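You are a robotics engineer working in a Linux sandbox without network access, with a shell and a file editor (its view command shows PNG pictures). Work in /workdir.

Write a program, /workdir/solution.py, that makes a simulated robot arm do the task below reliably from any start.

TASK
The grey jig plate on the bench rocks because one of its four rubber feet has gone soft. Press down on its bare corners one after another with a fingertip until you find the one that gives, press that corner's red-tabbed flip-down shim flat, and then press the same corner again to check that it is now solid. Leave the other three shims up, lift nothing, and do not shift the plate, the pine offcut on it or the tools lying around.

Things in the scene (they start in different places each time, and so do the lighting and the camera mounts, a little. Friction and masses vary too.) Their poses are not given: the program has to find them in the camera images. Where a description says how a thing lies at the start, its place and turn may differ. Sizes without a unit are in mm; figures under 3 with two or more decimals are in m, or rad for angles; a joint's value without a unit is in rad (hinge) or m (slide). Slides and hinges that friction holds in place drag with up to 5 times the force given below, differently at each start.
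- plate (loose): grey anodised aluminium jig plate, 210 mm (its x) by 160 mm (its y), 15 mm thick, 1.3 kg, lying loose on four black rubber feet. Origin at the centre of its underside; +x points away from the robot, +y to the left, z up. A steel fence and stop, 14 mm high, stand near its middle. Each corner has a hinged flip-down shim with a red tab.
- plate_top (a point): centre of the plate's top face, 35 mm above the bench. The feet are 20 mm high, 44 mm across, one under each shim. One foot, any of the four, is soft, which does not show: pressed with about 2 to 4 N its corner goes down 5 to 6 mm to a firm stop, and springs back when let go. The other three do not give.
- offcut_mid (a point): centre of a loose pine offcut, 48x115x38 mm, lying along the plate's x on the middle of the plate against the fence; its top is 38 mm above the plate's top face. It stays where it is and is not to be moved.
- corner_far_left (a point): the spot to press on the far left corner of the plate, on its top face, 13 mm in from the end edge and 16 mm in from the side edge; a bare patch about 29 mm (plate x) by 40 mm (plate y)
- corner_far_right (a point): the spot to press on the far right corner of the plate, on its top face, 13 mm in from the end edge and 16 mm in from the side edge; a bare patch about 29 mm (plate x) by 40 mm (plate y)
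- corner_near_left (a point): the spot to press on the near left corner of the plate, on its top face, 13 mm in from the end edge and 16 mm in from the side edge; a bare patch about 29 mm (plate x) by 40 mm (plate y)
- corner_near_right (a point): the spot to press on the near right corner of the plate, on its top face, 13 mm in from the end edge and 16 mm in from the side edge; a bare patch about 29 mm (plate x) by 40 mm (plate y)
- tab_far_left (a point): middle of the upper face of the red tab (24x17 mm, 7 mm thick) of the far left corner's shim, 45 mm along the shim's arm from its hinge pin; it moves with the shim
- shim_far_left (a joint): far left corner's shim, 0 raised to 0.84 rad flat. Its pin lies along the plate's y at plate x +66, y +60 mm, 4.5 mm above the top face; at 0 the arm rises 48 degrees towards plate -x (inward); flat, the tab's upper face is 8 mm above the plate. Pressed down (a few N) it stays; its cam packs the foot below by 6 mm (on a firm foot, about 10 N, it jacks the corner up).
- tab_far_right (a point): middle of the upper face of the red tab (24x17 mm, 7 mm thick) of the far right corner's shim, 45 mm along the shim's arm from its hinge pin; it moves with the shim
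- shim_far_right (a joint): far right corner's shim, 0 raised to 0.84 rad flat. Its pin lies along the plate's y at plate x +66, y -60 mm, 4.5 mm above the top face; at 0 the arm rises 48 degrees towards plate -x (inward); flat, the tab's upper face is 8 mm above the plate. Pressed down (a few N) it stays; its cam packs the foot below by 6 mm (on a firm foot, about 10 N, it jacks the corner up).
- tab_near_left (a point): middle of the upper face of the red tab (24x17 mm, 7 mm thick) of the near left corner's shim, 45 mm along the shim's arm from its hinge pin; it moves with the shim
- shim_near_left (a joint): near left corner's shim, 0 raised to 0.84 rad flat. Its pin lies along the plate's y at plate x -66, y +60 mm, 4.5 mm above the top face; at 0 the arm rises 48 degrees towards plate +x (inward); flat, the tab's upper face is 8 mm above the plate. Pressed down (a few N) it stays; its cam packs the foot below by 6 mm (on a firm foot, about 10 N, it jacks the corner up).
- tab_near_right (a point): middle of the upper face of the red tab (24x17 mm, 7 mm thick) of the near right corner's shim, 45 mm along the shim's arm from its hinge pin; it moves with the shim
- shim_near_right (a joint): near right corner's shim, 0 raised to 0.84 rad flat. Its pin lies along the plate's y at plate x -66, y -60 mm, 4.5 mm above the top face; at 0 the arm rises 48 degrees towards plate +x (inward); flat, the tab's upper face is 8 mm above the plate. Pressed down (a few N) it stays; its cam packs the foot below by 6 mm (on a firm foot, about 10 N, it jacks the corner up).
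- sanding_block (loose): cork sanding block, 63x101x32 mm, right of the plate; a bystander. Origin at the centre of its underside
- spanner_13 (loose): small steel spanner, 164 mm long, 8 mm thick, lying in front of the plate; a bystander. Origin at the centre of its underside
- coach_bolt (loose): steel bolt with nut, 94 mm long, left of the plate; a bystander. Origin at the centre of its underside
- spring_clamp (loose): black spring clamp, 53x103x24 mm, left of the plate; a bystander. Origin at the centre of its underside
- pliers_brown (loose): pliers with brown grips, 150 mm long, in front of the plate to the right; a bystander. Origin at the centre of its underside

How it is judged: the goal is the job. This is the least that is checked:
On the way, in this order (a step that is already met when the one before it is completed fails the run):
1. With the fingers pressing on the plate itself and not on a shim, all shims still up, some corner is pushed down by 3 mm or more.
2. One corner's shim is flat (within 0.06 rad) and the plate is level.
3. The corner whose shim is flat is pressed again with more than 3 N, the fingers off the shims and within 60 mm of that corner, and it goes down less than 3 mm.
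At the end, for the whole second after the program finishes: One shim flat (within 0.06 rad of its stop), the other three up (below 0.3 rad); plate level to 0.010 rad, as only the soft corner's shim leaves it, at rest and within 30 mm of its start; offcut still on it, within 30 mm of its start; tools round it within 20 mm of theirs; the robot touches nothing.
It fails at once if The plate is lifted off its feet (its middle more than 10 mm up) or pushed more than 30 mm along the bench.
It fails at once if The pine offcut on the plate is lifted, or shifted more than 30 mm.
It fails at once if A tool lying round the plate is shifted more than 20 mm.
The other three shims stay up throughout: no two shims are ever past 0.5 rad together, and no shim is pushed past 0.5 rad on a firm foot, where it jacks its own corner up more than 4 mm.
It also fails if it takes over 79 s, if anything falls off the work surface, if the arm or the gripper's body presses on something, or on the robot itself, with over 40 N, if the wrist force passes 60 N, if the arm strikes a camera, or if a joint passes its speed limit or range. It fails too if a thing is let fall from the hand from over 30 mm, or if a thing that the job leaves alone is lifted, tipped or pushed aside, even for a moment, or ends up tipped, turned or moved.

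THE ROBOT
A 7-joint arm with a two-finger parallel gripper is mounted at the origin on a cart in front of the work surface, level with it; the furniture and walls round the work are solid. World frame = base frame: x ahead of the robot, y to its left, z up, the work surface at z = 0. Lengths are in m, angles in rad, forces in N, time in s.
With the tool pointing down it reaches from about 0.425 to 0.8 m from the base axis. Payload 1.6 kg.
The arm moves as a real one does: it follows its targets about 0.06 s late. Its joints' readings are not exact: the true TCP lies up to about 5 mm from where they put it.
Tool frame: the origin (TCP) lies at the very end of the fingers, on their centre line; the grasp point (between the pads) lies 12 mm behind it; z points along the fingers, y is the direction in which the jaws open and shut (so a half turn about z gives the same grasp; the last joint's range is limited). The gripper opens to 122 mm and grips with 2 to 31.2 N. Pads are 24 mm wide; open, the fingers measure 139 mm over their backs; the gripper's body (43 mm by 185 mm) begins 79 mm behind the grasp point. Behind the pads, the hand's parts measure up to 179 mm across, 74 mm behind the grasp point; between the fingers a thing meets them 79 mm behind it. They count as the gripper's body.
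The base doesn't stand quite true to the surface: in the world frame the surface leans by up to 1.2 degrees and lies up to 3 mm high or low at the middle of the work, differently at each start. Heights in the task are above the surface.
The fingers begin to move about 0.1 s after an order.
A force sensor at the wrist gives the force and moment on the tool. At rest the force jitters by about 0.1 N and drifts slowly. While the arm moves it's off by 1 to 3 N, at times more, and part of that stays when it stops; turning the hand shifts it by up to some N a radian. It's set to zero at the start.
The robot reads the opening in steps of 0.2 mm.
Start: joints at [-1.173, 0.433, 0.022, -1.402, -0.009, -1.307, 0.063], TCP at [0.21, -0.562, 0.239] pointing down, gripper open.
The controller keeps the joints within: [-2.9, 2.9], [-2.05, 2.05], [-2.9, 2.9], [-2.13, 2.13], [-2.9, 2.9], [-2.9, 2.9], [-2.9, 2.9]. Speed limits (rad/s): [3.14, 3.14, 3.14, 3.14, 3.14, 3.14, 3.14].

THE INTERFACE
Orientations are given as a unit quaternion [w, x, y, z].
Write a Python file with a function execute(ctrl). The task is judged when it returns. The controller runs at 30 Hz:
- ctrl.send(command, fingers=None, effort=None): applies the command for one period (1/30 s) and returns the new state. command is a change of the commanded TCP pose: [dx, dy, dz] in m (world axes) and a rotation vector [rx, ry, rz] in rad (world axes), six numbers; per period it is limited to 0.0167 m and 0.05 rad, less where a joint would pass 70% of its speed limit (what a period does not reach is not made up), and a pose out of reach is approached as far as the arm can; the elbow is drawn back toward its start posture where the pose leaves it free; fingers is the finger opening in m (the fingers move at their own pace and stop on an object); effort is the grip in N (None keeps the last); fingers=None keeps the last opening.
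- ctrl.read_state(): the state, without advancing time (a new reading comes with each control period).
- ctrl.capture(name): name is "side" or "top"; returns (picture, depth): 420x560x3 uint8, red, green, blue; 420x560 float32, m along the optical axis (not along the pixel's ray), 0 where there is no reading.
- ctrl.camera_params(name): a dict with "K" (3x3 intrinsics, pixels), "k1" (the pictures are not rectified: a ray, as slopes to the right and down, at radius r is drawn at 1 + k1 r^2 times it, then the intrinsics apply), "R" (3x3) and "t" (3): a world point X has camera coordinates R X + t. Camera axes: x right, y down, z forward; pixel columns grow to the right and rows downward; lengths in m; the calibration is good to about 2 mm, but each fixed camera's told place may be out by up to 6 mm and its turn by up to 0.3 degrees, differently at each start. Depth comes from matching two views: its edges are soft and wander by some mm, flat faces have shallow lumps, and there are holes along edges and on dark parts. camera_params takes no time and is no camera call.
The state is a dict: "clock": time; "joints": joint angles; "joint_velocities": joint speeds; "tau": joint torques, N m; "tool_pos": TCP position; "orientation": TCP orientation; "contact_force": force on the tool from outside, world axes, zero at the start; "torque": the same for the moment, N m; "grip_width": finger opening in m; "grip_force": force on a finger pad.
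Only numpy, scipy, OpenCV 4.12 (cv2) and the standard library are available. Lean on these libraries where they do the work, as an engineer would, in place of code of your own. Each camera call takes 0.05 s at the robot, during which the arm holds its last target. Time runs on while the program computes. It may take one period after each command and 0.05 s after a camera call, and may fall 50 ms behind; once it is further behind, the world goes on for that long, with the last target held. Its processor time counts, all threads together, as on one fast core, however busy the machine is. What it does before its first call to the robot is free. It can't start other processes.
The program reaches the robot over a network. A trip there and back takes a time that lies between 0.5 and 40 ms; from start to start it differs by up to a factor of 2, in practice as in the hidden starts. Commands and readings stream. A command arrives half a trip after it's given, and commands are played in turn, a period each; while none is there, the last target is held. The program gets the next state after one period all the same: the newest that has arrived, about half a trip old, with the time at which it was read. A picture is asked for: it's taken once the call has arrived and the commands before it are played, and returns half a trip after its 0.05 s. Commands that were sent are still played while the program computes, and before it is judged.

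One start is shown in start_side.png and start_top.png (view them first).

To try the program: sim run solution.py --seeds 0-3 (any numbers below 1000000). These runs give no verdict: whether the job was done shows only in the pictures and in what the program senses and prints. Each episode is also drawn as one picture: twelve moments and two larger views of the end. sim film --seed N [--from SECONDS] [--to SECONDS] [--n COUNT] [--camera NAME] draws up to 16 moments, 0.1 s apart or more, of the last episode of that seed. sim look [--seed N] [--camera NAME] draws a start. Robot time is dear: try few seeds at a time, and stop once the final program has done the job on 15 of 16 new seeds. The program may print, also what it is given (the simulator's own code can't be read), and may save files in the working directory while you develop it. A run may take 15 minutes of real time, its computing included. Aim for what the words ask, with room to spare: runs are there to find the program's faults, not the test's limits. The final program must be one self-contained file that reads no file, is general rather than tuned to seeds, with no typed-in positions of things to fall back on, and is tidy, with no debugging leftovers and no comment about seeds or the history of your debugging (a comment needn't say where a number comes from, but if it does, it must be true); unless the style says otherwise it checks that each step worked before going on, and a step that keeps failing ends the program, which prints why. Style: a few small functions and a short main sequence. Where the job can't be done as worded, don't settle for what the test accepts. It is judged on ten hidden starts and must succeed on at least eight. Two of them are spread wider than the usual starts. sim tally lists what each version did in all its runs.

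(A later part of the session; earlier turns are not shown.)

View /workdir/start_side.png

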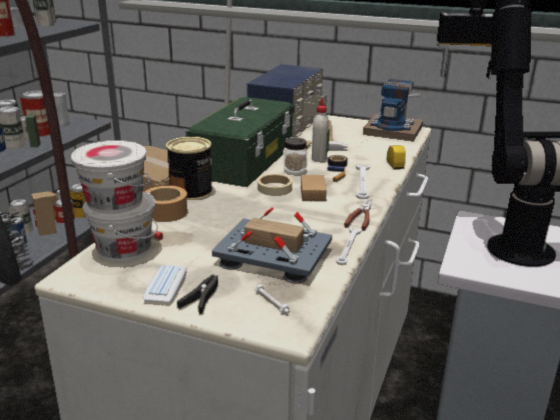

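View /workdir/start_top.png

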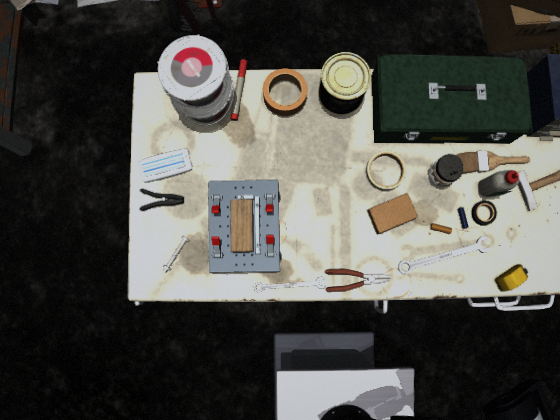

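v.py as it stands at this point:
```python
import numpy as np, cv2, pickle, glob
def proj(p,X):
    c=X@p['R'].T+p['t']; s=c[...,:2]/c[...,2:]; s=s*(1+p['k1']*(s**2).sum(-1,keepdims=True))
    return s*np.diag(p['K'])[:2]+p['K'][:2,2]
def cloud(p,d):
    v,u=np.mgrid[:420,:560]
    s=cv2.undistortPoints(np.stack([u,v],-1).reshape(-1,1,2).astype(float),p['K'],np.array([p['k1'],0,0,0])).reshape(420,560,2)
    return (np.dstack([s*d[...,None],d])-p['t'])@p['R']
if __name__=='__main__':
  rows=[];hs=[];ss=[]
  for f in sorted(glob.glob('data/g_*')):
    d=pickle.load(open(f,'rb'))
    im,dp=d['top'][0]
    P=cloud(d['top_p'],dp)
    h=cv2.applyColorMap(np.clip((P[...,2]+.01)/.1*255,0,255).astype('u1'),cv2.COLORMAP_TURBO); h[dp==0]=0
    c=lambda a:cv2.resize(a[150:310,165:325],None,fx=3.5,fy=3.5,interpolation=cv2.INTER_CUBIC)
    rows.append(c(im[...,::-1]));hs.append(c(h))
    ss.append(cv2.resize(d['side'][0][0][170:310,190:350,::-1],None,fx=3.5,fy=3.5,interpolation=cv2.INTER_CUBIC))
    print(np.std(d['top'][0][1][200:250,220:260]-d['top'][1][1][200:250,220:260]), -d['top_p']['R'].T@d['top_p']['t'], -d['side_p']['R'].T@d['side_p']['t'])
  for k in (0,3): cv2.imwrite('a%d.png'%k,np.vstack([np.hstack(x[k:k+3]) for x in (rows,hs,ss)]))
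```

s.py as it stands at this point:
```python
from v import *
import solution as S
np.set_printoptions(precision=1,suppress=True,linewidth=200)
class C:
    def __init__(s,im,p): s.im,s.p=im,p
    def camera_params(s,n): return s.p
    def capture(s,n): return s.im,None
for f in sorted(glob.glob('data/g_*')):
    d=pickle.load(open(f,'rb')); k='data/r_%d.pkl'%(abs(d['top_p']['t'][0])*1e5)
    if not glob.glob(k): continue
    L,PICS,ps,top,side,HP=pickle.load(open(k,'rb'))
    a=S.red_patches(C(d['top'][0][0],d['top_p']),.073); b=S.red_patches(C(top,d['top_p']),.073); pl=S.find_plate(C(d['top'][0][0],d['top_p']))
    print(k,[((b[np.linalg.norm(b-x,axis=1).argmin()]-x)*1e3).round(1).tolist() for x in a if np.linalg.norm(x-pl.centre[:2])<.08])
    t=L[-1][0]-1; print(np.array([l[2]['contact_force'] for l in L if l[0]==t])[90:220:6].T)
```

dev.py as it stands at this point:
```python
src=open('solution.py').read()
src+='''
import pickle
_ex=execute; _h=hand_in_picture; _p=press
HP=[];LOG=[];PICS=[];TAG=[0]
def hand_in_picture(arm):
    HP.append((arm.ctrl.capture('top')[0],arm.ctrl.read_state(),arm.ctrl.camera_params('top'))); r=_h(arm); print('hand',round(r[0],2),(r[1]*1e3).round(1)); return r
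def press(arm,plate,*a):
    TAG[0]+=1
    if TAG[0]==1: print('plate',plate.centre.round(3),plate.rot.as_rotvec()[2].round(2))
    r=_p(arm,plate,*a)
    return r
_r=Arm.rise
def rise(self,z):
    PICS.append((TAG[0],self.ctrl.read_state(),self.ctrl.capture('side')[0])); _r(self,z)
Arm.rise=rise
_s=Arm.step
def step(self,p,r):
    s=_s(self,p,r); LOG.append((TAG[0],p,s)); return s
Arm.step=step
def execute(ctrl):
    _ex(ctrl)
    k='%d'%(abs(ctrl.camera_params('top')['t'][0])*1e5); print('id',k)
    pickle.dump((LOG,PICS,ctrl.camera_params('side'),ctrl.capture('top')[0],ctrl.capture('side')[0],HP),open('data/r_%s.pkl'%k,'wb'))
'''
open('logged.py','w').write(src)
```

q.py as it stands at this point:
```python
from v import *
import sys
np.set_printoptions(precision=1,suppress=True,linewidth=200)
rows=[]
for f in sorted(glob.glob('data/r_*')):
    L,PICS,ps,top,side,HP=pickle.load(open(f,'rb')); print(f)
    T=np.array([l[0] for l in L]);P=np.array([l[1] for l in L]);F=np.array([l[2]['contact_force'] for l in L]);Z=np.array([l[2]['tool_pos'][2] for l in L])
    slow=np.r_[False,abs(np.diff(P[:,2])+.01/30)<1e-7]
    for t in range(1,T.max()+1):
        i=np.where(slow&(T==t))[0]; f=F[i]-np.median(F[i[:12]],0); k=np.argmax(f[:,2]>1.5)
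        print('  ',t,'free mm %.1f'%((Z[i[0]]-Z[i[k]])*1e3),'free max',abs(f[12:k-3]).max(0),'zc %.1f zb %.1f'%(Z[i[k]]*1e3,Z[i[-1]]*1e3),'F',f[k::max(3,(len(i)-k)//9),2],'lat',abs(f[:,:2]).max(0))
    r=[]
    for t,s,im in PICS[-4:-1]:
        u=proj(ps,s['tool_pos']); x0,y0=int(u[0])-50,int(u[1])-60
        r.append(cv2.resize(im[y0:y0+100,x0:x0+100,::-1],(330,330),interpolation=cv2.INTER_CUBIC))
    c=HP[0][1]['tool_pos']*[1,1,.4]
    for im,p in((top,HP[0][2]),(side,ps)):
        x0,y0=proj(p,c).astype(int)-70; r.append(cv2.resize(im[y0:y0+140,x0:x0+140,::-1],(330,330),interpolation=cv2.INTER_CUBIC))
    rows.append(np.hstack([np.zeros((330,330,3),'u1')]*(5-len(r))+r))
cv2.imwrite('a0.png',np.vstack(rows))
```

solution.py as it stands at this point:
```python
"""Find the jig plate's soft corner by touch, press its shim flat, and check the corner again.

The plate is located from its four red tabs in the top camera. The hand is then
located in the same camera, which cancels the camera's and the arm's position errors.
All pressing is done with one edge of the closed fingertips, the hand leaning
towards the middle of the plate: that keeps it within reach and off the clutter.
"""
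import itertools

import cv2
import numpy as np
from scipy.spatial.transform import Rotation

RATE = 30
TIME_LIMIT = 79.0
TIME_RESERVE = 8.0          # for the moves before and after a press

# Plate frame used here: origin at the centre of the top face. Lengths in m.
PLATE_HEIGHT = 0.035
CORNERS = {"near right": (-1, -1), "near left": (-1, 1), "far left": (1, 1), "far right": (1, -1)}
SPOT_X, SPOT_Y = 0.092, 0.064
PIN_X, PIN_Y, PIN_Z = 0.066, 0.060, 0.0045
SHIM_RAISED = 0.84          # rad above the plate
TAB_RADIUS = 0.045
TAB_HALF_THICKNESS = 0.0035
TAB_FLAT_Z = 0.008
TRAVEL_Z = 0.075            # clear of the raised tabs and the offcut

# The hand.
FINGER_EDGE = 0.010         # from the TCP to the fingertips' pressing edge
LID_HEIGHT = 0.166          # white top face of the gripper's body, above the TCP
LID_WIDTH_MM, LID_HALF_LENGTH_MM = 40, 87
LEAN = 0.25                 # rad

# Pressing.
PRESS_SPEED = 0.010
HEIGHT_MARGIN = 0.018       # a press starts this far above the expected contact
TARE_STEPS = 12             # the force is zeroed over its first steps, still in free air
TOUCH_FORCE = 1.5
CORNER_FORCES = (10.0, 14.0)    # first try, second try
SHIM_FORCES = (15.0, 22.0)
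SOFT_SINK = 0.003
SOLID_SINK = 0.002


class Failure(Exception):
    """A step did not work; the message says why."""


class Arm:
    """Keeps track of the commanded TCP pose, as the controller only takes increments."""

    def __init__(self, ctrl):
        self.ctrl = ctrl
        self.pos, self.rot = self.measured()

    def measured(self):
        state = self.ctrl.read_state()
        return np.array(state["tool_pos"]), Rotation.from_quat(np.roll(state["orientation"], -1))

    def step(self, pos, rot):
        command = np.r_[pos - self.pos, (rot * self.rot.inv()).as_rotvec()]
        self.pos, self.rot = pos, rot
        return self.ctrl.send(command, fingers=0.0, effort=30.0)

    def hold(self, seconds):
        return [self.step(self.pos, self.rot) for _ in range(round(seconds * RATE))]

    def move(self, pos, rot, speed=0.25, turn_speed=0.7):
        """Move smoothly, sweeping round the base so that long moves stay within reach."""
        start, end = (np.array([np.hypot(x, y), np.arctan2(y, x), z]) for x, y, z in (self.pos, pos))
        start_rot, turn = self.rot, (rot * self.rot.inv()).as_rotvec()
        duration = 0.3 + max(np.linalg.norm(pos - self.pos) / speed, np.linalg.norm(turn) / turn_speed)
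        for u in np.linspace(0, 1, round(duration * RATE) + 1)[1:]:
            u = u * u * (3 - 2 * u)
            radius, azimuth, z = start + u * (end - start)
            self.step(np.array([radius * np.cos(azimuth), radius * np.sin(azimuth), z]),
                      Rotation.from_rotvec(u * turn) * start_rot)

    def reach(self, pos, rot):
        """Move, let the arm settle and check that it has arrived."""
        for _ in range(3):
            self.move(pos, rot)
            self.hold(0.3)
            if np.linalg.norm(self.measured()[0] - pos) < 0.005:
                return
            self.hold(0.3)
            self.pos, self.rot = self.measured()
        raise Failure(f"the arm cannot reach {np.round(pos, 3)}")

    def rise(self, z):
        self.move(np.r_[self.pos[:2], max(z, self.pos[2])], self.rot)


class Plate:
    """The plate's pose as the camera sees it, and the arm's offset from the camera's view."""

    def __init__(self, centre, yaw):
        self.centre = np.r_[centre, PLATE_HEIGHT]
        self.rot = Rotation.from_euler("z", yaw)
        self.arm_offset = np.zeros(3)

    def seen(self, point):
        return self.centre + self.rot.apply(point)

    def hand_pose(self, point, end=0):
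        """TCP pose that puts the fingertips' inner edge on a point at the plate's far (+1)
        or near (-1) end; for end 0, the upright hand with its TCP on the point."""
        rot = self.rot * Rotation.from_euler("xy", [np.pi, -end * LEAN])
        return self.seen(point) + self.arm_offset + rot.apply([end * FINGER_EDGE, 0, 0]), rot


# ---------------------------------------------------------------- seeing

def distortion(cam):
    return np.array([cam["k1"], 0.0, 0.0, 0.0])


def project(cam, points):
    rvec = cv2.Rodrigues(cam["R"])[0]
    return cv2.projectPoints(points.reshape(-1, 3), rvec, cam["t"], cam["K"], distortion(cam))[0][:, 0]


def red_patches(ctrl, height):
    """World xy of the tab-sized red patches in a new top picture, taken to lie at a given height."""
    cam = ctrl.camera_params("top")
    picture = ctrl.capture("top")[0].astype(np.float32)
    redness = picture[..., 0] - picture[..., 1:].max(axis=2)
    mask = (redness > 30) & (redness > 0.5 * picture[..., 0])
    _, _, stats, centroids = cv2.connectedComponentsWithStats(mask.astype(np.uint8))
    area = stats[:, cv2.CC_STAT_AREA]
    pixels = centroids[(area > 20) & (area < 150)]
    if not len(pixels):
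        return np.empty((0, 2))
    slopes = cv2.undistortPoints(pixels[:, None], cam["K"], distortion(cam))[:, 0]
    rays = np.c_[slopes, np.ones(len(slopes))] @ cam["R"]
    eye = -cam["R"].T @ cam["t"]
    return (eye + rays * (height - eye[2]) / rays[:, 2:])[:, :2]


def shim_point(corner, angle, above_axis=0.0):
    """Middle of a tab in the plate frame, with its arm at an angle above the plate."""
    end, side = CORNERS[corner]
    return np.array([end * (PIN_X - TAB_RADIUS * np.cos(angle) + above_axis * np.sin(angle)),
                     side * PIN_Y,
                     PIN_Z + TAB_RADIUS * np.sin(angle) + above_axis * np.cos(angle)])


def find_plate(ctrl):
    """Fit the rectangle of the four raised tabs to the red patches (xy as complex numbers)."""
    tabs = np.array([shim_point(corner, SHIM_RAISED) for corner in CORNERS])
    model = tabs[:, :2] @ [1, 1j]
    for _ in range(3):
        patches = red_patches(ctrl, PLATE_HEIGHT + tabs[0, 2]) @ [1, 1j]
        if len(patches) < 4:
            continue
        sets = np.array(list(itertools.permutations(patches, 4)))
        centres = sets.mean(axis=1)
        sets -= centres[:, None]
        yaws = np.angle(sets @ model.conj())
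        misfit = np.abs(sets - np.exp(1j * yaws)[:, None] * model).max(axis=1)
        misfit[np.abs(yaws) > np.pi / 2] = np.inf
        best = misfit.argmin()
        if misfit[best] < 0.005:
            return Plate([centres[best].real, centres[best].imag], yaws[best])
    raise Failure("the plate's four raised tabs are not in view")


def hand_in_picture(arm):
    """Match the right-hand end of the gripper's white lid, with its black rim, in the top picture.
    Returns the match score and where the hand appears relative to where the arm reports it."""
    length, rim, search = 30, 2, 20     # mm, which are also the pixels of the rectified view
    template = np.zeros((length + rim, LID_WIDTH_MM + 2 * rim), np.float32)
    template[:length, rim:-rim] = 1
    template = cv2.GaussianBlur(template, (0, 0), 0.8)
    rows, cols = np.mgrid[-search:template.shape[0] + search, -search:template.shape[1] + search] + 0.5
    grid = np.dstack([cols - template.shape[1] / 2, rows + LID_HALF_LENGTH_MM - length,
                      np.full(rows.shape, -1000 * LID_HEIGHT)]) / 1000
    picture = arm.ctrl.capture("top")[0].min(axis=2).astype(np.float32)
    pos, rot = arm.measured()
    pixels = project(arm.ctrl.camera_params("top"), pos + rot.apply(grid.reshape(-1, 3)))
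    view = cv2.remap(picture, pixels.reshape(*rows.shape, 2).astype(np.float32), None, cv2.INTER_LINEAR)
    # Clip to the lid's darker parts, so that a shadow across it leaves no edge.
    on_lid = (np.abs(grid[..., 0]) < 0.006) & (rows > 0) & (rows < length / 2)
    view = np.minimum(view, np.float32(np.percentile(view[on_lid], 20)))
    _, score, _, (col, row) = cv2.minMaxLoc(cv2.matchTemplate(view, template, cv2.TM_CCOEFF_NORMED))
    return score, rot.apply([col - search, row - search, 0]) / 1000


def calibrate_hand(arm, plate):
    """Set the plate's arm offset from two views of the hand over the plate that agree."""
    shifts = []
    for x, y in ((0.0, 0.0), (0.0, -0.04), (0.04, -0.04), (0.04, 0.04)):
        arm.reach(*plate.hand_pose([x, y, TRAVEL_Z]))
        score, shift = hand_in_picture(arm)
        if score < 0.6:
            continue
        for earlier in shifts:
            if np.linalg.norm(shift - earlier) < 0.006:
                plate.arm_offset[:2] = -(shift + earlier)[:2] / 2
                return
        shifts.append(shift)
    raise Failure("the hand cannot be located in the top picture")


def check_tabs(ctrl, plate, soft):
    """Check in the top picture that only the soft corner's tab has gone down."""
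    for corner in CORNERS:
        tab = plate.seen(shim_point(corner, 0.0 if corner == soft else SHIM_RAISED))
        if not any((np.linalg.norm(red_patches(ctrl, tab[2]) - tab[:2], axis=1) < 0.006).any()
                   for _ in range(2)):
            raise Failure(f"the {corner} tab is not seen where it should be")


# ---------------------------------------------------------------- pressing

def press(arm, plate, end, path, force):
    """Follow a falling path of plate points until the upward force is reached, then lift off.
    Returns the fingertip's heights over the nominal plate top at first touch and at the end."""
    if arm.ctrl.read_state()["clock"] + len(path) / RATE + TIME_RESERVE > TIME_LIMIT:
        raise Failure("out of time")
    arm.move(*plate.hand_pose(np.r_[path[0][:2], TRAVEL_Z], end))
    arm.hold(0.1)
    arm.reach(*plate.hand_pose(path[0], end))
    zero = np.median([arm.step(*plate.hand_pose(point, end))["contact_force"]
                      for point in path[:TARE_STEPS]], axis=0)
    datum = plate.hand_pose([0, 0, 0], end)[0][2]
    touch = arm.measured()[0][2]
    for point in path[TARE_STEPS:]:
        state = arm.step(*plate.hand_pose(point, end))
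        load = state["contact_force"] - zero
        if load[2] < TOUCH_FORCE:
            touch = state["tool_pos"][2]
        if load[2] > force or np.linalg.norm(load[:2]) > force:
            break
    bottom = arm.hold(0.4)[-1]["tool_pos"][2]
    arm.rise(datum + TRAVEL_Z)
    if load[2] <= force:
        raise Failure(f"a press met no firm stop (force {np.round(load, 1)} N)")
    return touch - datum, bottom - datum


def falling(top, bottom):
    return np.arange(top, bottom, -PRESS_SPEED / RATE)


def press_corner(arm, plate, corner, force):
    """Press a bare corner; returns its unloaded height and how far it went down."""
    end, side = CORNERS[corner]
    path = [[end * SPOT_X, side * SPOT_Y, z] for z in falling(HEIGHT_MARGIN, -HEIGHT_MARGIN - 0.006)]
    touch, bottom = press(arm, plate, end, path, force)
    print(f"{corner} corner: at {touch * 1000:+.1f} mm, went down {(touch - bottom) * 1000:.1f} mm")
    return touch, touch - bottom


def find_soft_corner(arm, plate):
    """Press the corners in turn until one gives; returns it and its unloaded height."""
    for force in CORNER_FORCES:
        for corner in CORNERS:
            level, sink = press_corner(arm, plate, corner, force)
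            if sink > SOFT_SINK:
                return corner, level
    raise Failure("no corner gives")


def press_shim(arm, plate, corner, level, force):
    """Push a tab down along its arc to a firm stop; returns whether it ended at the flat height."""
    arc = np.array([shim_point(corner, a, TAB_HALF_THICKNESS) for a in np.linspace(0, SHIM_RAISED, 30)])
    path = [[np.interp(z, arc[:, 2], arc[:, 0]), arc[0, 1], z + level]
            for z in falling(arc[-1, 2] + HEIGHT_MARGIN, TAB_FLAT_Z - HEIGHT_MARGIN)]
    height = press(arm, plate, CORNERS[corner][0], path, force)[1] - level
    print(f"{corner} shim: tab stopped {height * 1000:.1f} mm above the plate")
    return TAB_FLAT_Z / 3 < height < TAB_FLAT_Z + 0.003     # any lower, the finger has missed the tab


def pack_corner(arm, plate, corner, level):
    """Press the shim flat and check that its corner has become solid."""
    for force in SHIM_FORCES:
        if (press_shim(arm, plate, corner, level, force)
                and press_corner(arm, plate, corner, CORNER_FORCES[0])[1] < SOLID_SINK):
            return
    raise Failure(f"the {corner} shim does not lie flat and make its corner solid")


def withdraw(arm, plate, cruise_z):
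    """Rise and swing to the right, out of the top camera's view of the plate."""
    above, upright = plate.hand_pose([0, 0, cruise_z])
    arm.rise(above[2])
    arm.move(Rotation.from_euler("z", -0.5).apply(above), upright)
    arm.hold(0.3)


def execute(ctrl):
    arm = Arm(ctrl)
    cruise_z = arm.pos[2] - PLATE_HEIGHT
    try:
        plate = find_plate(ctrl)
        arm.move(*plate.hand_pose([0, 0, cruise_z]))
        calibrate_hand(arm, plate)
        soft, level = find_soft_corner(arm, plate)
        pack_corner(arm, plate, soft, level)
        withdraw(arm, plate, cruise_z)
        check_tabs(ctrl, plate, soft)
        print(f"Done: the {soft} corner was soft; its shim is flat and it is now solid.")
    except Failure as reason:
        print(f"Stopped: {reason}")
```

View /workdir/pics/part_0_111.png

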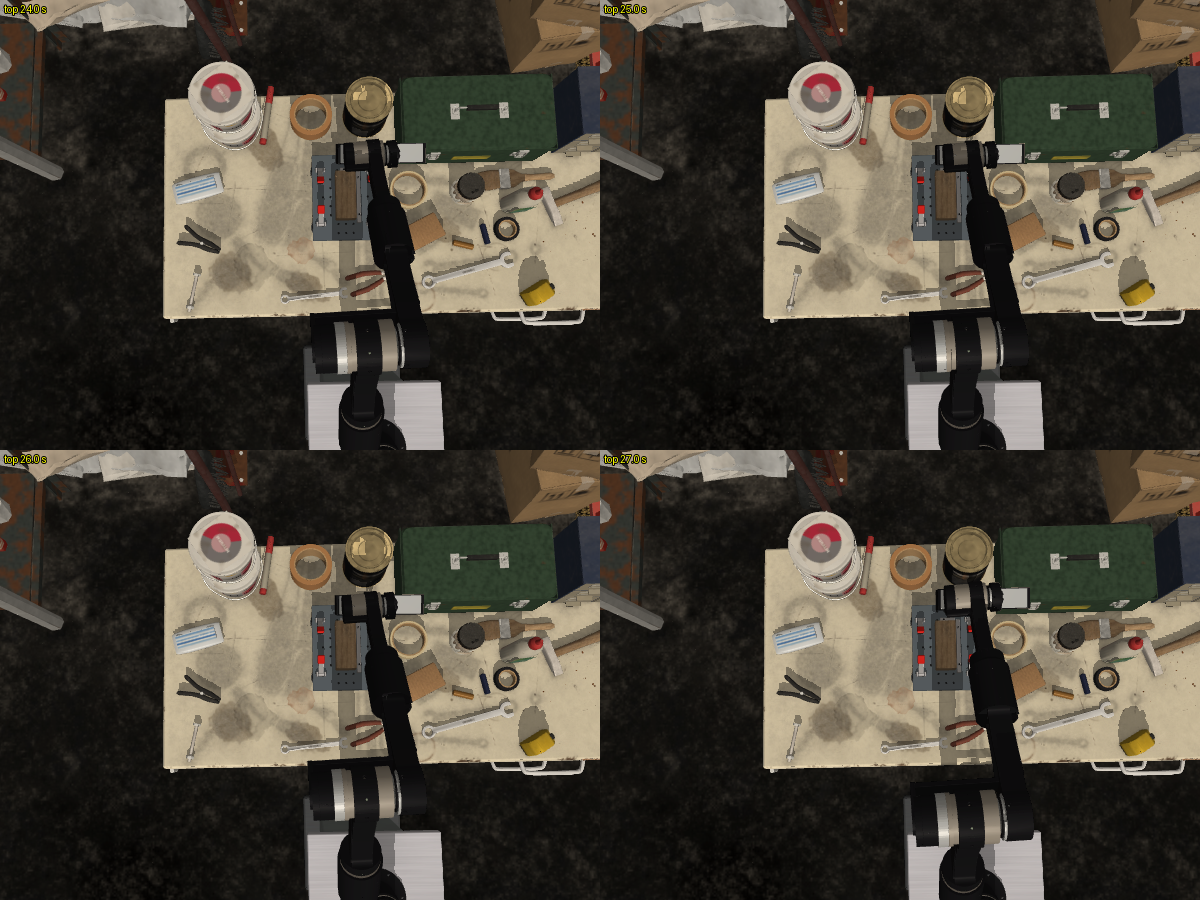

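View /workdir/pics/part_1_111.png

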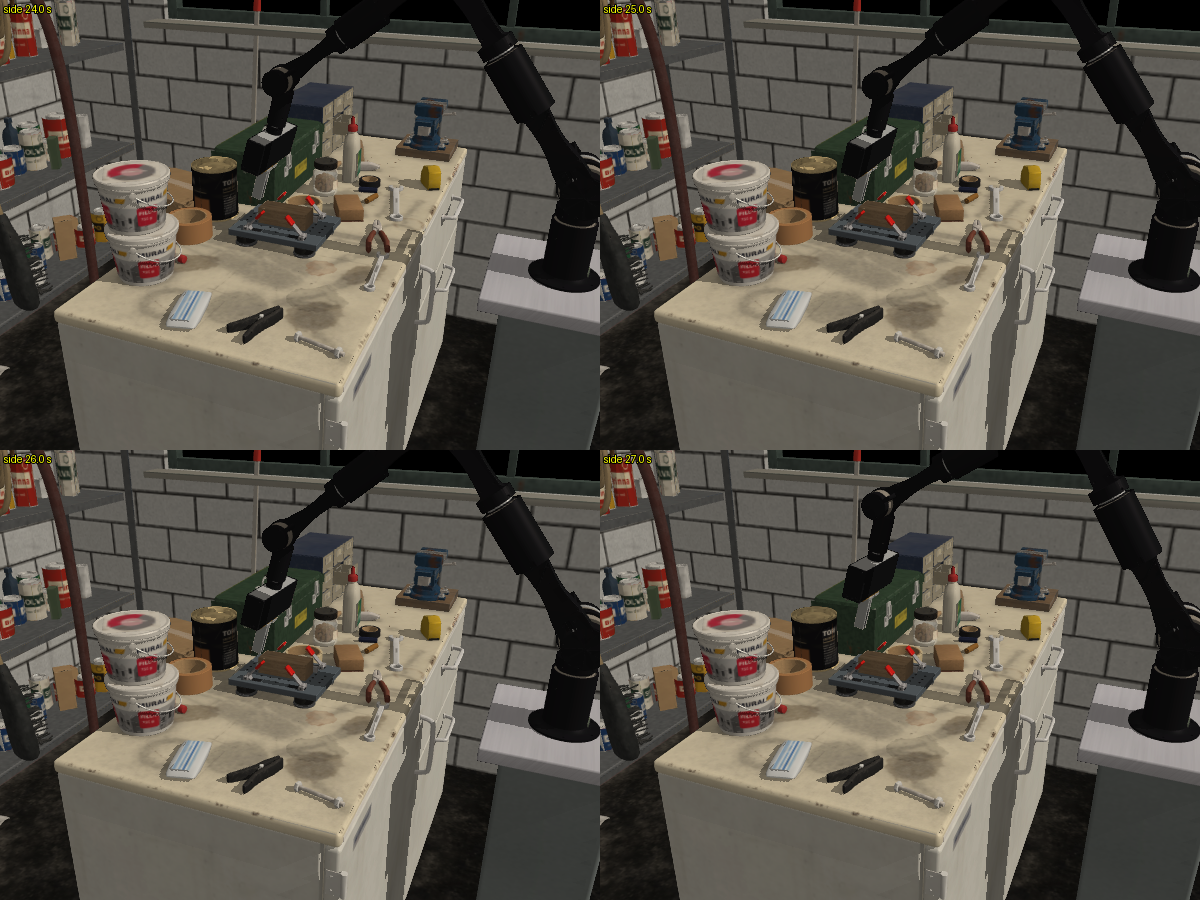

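```bash
cd /workdir; python3 - <<'E'
s=open('solution.py').read()
def rep(a,b):
    global s
    assert a in s,a
    s=s.replace(a,b)
rep('''towards the middle of the plate: that keeps it within reach and off the clutter.
''','''towards the middle of the plate to stay within reach, and leaning or twisting further
where the depth picture shows tall things close by.
''')
rep("from scipy.spatial.transform","from scipy.spatial import cKDTree\nfrom scipy.spatial.transform")
rep('''LEAN = 0.25                 # rad
''','''BODY = np.mgrid[-0.022:0.022:5j, -0.093:0.093:19j, -LID_HEIGHT:-0.086:5j].reshape(3, -1).T    # tool frame
LEANS = (0.25, 0.45)                        # rad, in order of preference
TWISTS = (0.0, -0.3, 0.3, -0.6, 0.6)        # rad about the vertical, likewise
CLUTTER_HEIGHT = 0.08       # lower things pass under the gripper's body
GOOD_CLEARANCE, LEAST_CLEARANCE = 0.035, 0.010
''')
rep('''    """The plate's pose as the camera sees it, and the arm's offset from the camera's view."""''','''    """The plate and the tall things round it as the camera sees them, and the arm's offset from that view."""''')
rep('''        self.arm_offset = np.zeros(3)
''','''        self.arm_offset = np.zeros(3)
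        self.clutter = None
''')
a=s.index("    def hand_pose"); b=s.index("# ---------------------------------------------------------------- seeing")
s=s[:a]+'''    def hand_pose(self, point, end=0, lean=0.0, twist=0.0):
        """TCP pose that puts the fingertips' inner edge on a point at the plate's far (+1)
        or near (-1) end; for end 0, the upright hand with its TCP on the point."""
        rot = self.rot * Rotation.from_euler("xyz", [np.pi, -end * lean, twist])
        return self.seen(point) + self.arm_offset + rot.apply([end * FINGER_EDGE, 0, 0]), rot

    def clearance(self, point, stance):
        """Horizontal gap between the gripper's body and the clutter."""
        pos, rot = self.hand_pose(point, *stance)
        return self.clutter.query((pos - self.arm_offset + rot.apply(BODY))[:, :2])[0].min()

    def choose_stance(self, point, end):
        """The preferred (end, lean, twist) for pressing at a point that keeps clear of the clutter."""
        stances = [(end, lean, twist) for twist in TWISTS for lean in LEANS]
        gaps = [min(self.clearance(point, stance), GOOD_CLEARANCE) for stance in stances]
        if max(gaps) < LEAST_CLEARANCE:
            raise Failure(f"there is no room for the hand at {np.round(self.seen(point), 3)}")
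        return stances[np.argmax(gaps)]


'''+s[b:]
rep('''def red_patches(''','''def pixel_rays(cam, pixels):
    """The camera's position, and the pixels' rays per unit of depth, in the world frame."""
    slopes = cv2.undistortPoints(pixels[:, None].astype(float), cam["K"], distortion(cam))[:, 0]
    return -cam["R"].T @ cam["t"], np.c_[slopes, np.ones(len(slopes))] @ cam["R"]


def red_patches(''')
rep('''    slopes = cv2.undistortPoints(pixels[:, None], cam["K"], distortion(cam))[:, 0]
    rays = np.c_[slopes, np.ones(len(slopes))] @ cam["R"]
    eye = -cam["R"].T @ cam["t"]
''','''    eye, rays = pixel_rays(ctrl.camera_params("top"), pixels)
''')
rep('''    cam = ctrl.camera_params("top")
    picture = ctrl''','''    picture = ctrl''')
rep('''def hand_in_picture(''','''def find_clutter(ctrl, plate):
    """Search tree of the xy of everything tall that is not on the plate."""
    depth = cv2.medianBlur(ctrl.capture("top")[1], 3)
    rows, cols = np.nonzero(depth)
    eye, rays = pixel_rays(ctrl.camera_params("top"), np.c_[cols, rows])
    points = eye + rays * depth[rows, cols, None]
    points = points[points[:, 2] > CLUTTER_HEIGHT]
    off_plate = (np.abs(plate.rot.inv().apply(points - plate.centre)[:, :2]) > PLATE_HALF_SIZE).any(axis=1)
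    return cKDTree(points[off_plate, :2])


def hand_in_picture(''')
rep("PLATE_HEIGHT = 0.035\n","PLATE_HEIGHT = 0.035\nPLATE_HALF_SIZE = (0.105, 0.080)\n")
a=s.index("def press(");b=s.index("def falling")
body=s[a:b].replace(", end))",", *stance))").replace("[0, 0, 0], end)","[0, 0, 0], *stance)").replace('''    arm.move(*plate''','''    stance = plate.choose_stance(path[0], end)
    arm.move(*plate''')
s=s[:a]+body+s[b:]
rep("        plate = find_plate(ctrl)\n","        plate = find_plate(ctrl)\n        plate.clutter = find_clutter(ctrl, plate)\n")
open('solution.py','w').write(s)
E
cat > s.py <<'E'
from v import *
import solution as S, time
class C:
    def __init__(s,d): s.d=d
    def camera_params(s,n): return s.d[n+'_p']
    def capture(s,n): return s.d[n][0]
ims=[]
for f in sorted(glob.glob('data/g_*')):
    c=C(pickle.load(open(f,'rb'))); t=time.time(); pl=S.find_plate(c); pl.clutter=S.find_clutter(c,pl); t1=time.time()
    print(pl.centre.round(3),pl.rot.as_rotvec()[2].round(2),'t %.2f'%(t1-t))
    im=np.zeros((500,500,3),'u1'); px=lambda p:((np.array([.45,.9])-p[:,[1,0]])*800).astype(int)
    def draw(p,col):
        for u in px(p): cv2.circle(im,tuple(u.tolist()),1,col)
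    draw(pl.clutter.data,(255,255,255))
    for n,(e,sd) in S.CORNERS.items():
        p=[e*.092,sd*.064,.018]; t=time.time(); st=pl.choose_stance(p,e); t=time.time()-t
        q=S.shim_point(n,.84,.0035); s2=pl.choose_stance(q,e)
        print('   ',n,round(pl.clearance(p,(e,.25,0))*1e3),st,round(pl.clearance(p,st)*1e3),s2,round(pl.clearance(q,s2)*1e3),'%.3f'%t)
        a,r=pl.hand_pose(p,*st); draw(a+r.apply(S.BODY),(0,255,0))
    ims.append(im)
cv2.imwrite('a0.png',np.vstack([np.hstack(ims[i:i+3]) for i in (0,6)]))
E
python3 s.py
```

View /workdir/a0.png

```text
[0.538 0.216 0.035] 0.25 t 0.05
    near right 189 (-1, 0.25, 0.0) 189 (-1, 0.25, 0.0) 163 0.015
    near left 242 (-1, 0.25, 0.0) 242 (-1, 0.25, 0.0) 189 0.014
    far left 101 (1, 0.25, 0.0) 101 (1, 0.25, 0.0) 154 0.010
    far right 91 (1, 0.25, 0.0) 91 (1, 0.25, 0.0) 134 0.010
[0.559 0.092 0.035] 0.14 t 0.04
    near right 144 (-1, 0.25, 0.0) 144 (-1, 0.25, 0.0) 95 0.007
    near left 214 (-1, 0.25, 0.0) 214 (-1, 0.25, 0.0) 179 0.011
    far left 100 (1, 0.25, 0.0) 100 (1, 0.25, 0.0) 152 0.009
    far right 29 (1, 0.45, 0.0) 38 (1, 0.25, 0.0) 65 0.009
[0.58  0.184 0.035] 0.17 t 0.04
    near right 157 (-1, 0.25, 0.0) 157 (-1, 0.25, 0.0) 131 0.009
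    near left 198 (-1, 0.25, 0.0) 198 (-1, 0.25, 0.0) 145 0.010
    far left 57 (1, 0.25, 0.0) 57 (1, 0.25, 0.0) 111 0.008
    far right 53 (1, 0.25, 0.0) 53 (1, 0.25, 0.0) 101 0.007
[0.505 0.25  0.035] 0.08 t 0.04
    near right 265 (-1, 0.25, 0.0) 265 (-1, 0.25, 0.0) 212 0.016
    near left 264 (-1, 0.25, 0.0) 264 (-1, 0.25, 0.0) 211 0.008
    far left 123 (1, 0.25, 0.0) 123 (1, 0.25, 0.0) 177 0.006
    far right 124 (1, 0.25, 0.0) 124 (1, 0.25, 0.0) 177 0.008
[0.518 0.117 0.035] -0.04 t 0.04
    near right 198 (-1, 0.25, 0.0) 198 (-1, 0.25, 0.0) 156 0.008
    near left 237 (-1, 0.25, 0.0) 237 (-1, 0.25, 0.0) 188 0.013
    far left 106 (1, 0.25, 0.0) 106 (1, 0.25, 0.0) 157 0.009
    far right 71 (1, 0.25, 0.0) 71 (1, 0.25, 0.0) 123 0.006
[0.481 0.253 0.035] 0.16 t 0.04
    near right 277 (-1, 0.25, 0.0) 277 (-1, 0.25, 0.0) 224 0.016
    near left 277 (-1, 0.25, 0.0) 277 (-1, 0.25, 0.0) 224 0.011
    far left 136 (1, 0.25, 0.0) 136 (1, 0.25, 0.0) 190 0.006
    far right 136 (1, 0.25, 0.0) 136 (1, 0.25, 0.0) 190 0.007
[0.59  0.076 0.035] 0.2 t 0.04
    near right 83 (-1, 0.25, 0.0) 83 (-1, 0.25, 0.0) 39 0.006
    near left 168 (-1, 0.25, 0.0) 168 (-1, 0.25, 0.0) 135 0.009
    far left 64 (1, 0.25, 0.0) 64 (1, 0.25, 0.0) 105 0.008
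    far right 14 (1, 0.45, -0.6) 40 (1, 0.45, -0.3) 52 0.007
[0.595 0.051 0.035] -0.01 t 0.04
    near right 114 (-1, 0.25, 0.0) 114 (-1, 0.25, 0.0) 69 0.006
    near left 165 (-1, 0.25, 0.0) 165 (-1, 0.25, 0.0) 125 0.009
    far left 57 (1, 0.25, 0.0) 57 (1, 0.25, 0.0) 105 0.009
    far right 0 (1, 0.45, -0.6) 45 (1, 0.25, 0.0) 36 0.006
[0.586 0.119 0.035] -0.51 t 0.04
    near right 198 (-1, 0.25, 0.0) 198 (-1, 0.25, 0.0) 165 0.013
    near left 94 (-1, 0.25, 0.0) 94 (-1, 0.25, 0.0) 64 0.011
    far left 45 (1, 0.25, 0.0) 45 (1, 0.25, 0.0) 52 0.008
    far right 78 (1, 0.25, 0.0) 78 (1, 0.25, 0.0) 131 0.007
```

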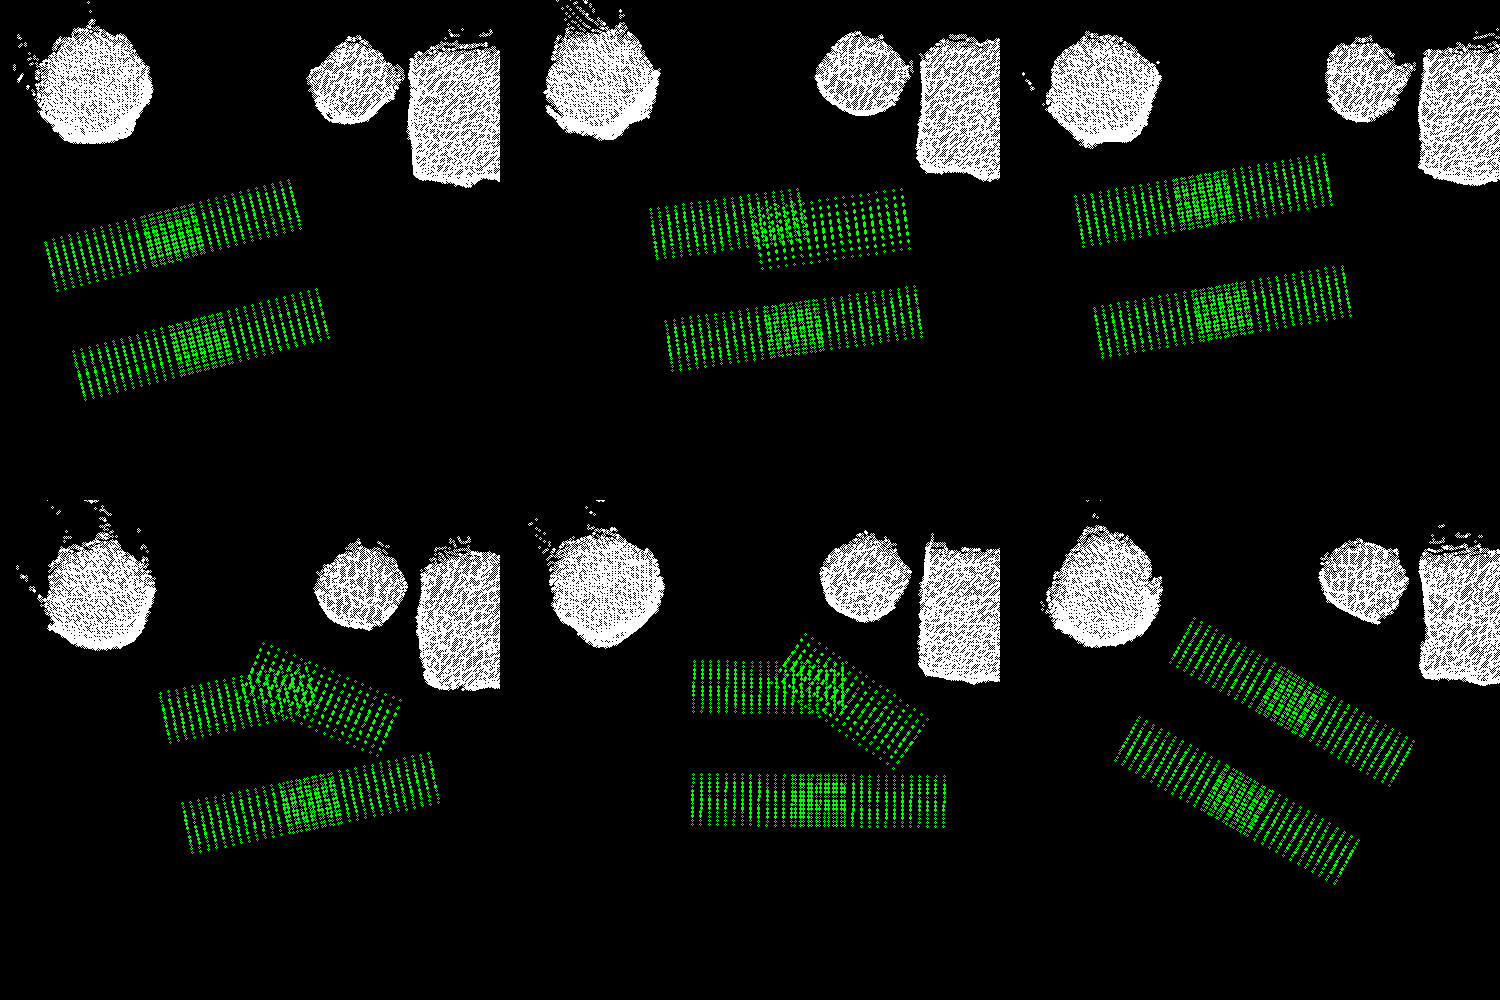

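```bash
cd /workdir; python3 - <<'E'
s=open('solution.py').read()
s=s.replace("PLATE_HALF_SIZE = (0.105, 0.080)\n","PLATE_EXTENT = (0.120, 0.095)   # half sizes, plus a margin for the depth picture's soft edges\n").replace("PLATE_HALF_SIZE","PLATE_EXTENT")
open('solution.py','w').write(s)
E
python3 dev.py; sed -e 's/^LEANS = (0.25, 0.45)/LEANS = (0.45,)/' -e 's/^TWISTS = ([^)]*)/TWISTS = (-0.6,)/' logged.py > forced.py
sim run logged.py --seeds 111; sim run forced.py --seeds 104; python3 q.py
```

View /workdir/a0.png

```text
seed 111: ran (47.03 s)
  peaks (forces smoothed over 0.04 s; joint_speed as a share of its limit): {'wrist_N': 20.3, 'joint_speed': 0.44}
  printed:
    hand 0.96 [-0.1 -4.  -0. ]
    hand 0.96 [ 1. -3. -0.]
    plate [0.595 0.051 0.035] -0.01
    near right corner: at +1.7 mm, went down 0.4 mm
    near left corner: at +0.7 mm, went down 0.5 mm
    far left corner: at -0.7 mm, went down 0.5 mm
    far right corner: at +1.3 mm, went down 6.7 mm
    far right shim: tab stopped 6.1 mm above the plate
    far right corner: at +1.4 mm, went down 1.5 mm
    Done: the far right corner was soft; its shim is flat and it is now solid.
    id 17646
seed 111 drawn, picture: /workdir/pics/film_33_111.png
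1 run
seed 104: ran (41.81 s)
  peaks (forces smoothed over 0.04 s; joint_speed as a share of its limit): {'wrist_N': 17.56, 'joint_speed': 0.42}
  printed:
    hand 0.96 [-5.8  2.6 -0. ]
    hand 0.95 [-6.4  4.5 -0. ]
    plate [0.514 0.253 0.035] 0.25
    near right corner: at -1.4 mm, went down 0.4 mm
    near left corner: at +0.2 mm, went down 0.6 mm
    far left corner: at -1.2 mm, went down 6.3 mm
    far left shim: tab stopped 7.5 mm above the plate
    far left corner: at -1.1 mm, went down 1.1 mm
    Done: the far left corner was soft; its shim is flat and it is now solid.
    id 16833
seed 104 drawn, picture: /workdir/pics/film_34_104.png
1 run
data/r_16833.pkl
   1 free mm 19.1 free max [0.4 0.3 0.3] zc 38.0 zb 37.6 F [1.8 4.8 7.2 9.2] lat [1.2 0.6]
   2 free mm 18.2 free max [0.3 0.3 0.3] zc 39.4 zb 39.0 F [ 1.5  4.3  6.6  8.4 10.3] lat [0.8 1. ]
   3 free mm 19.4 free max [0.4 0.4 0.4] zc 38.2 zb 31.9 F [ 1.5  3.5  4.5  5.   5.6  6.   6.4  6.6  8.4 10.6] lat [5.4 0.4]
   4 free mm 15.9 free max [0.3 0.5 1.2] zc 81.7 zb 45.7 F [ 1.5  2.   0.7  0.8  1.   1.   1.1  1.2  2.2 11.2] lat [5.  0.9]
   5 free mm 19.2 free max [0.3 0.3 0.4] zc 38.2 zb 37.2 F [2.1 4.  6.9 8.7] lat [5.8 0.6]
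data/r_17646.pkl
   1 free mm 17.5 free max [0.3 0.4 0.4] zc 39.1 zb 38.8 F [1.9 4.6 7.  9.2] lat [0.5 0.7]
   2 free mm 18.2 free max [0.4 0.3 0.3] zc 38.0 zb 37.7 F [1.7 4.  6.2 8.3] lat [0.5 0.3]
   3 free mm 19.4 free max [0.4 0.4 0.3] zc 36.7 zb 36.4 F [2.3 5.1 7.2 9. ] lat [5.4 0.9]
   4 free mm 16.2 free max [0.3 0.3 0.3] zc 40.7 zb 34.1 F [ 1.5  3.3  4.2  4.7  4.9  5.4  5.3  6.1  6.1  7.7 10.3] lat [4.8 0.7]
   5 free mm 17.8 free max [0.5 0.3 0.6] zc 81.5 zb 46.9 F [ 1.7  3.   3.1  3.1  3.   3.2  3.1  3.1  3.1 10.7] lat [7.6 0.6]
   6 free mm 15.3 free max [0.3 0.3 0.3] zc 40.7 zb 39.6 F [ 2.3  4.7  6.7  8.6 10.3] lat [5.3 0.6]
```

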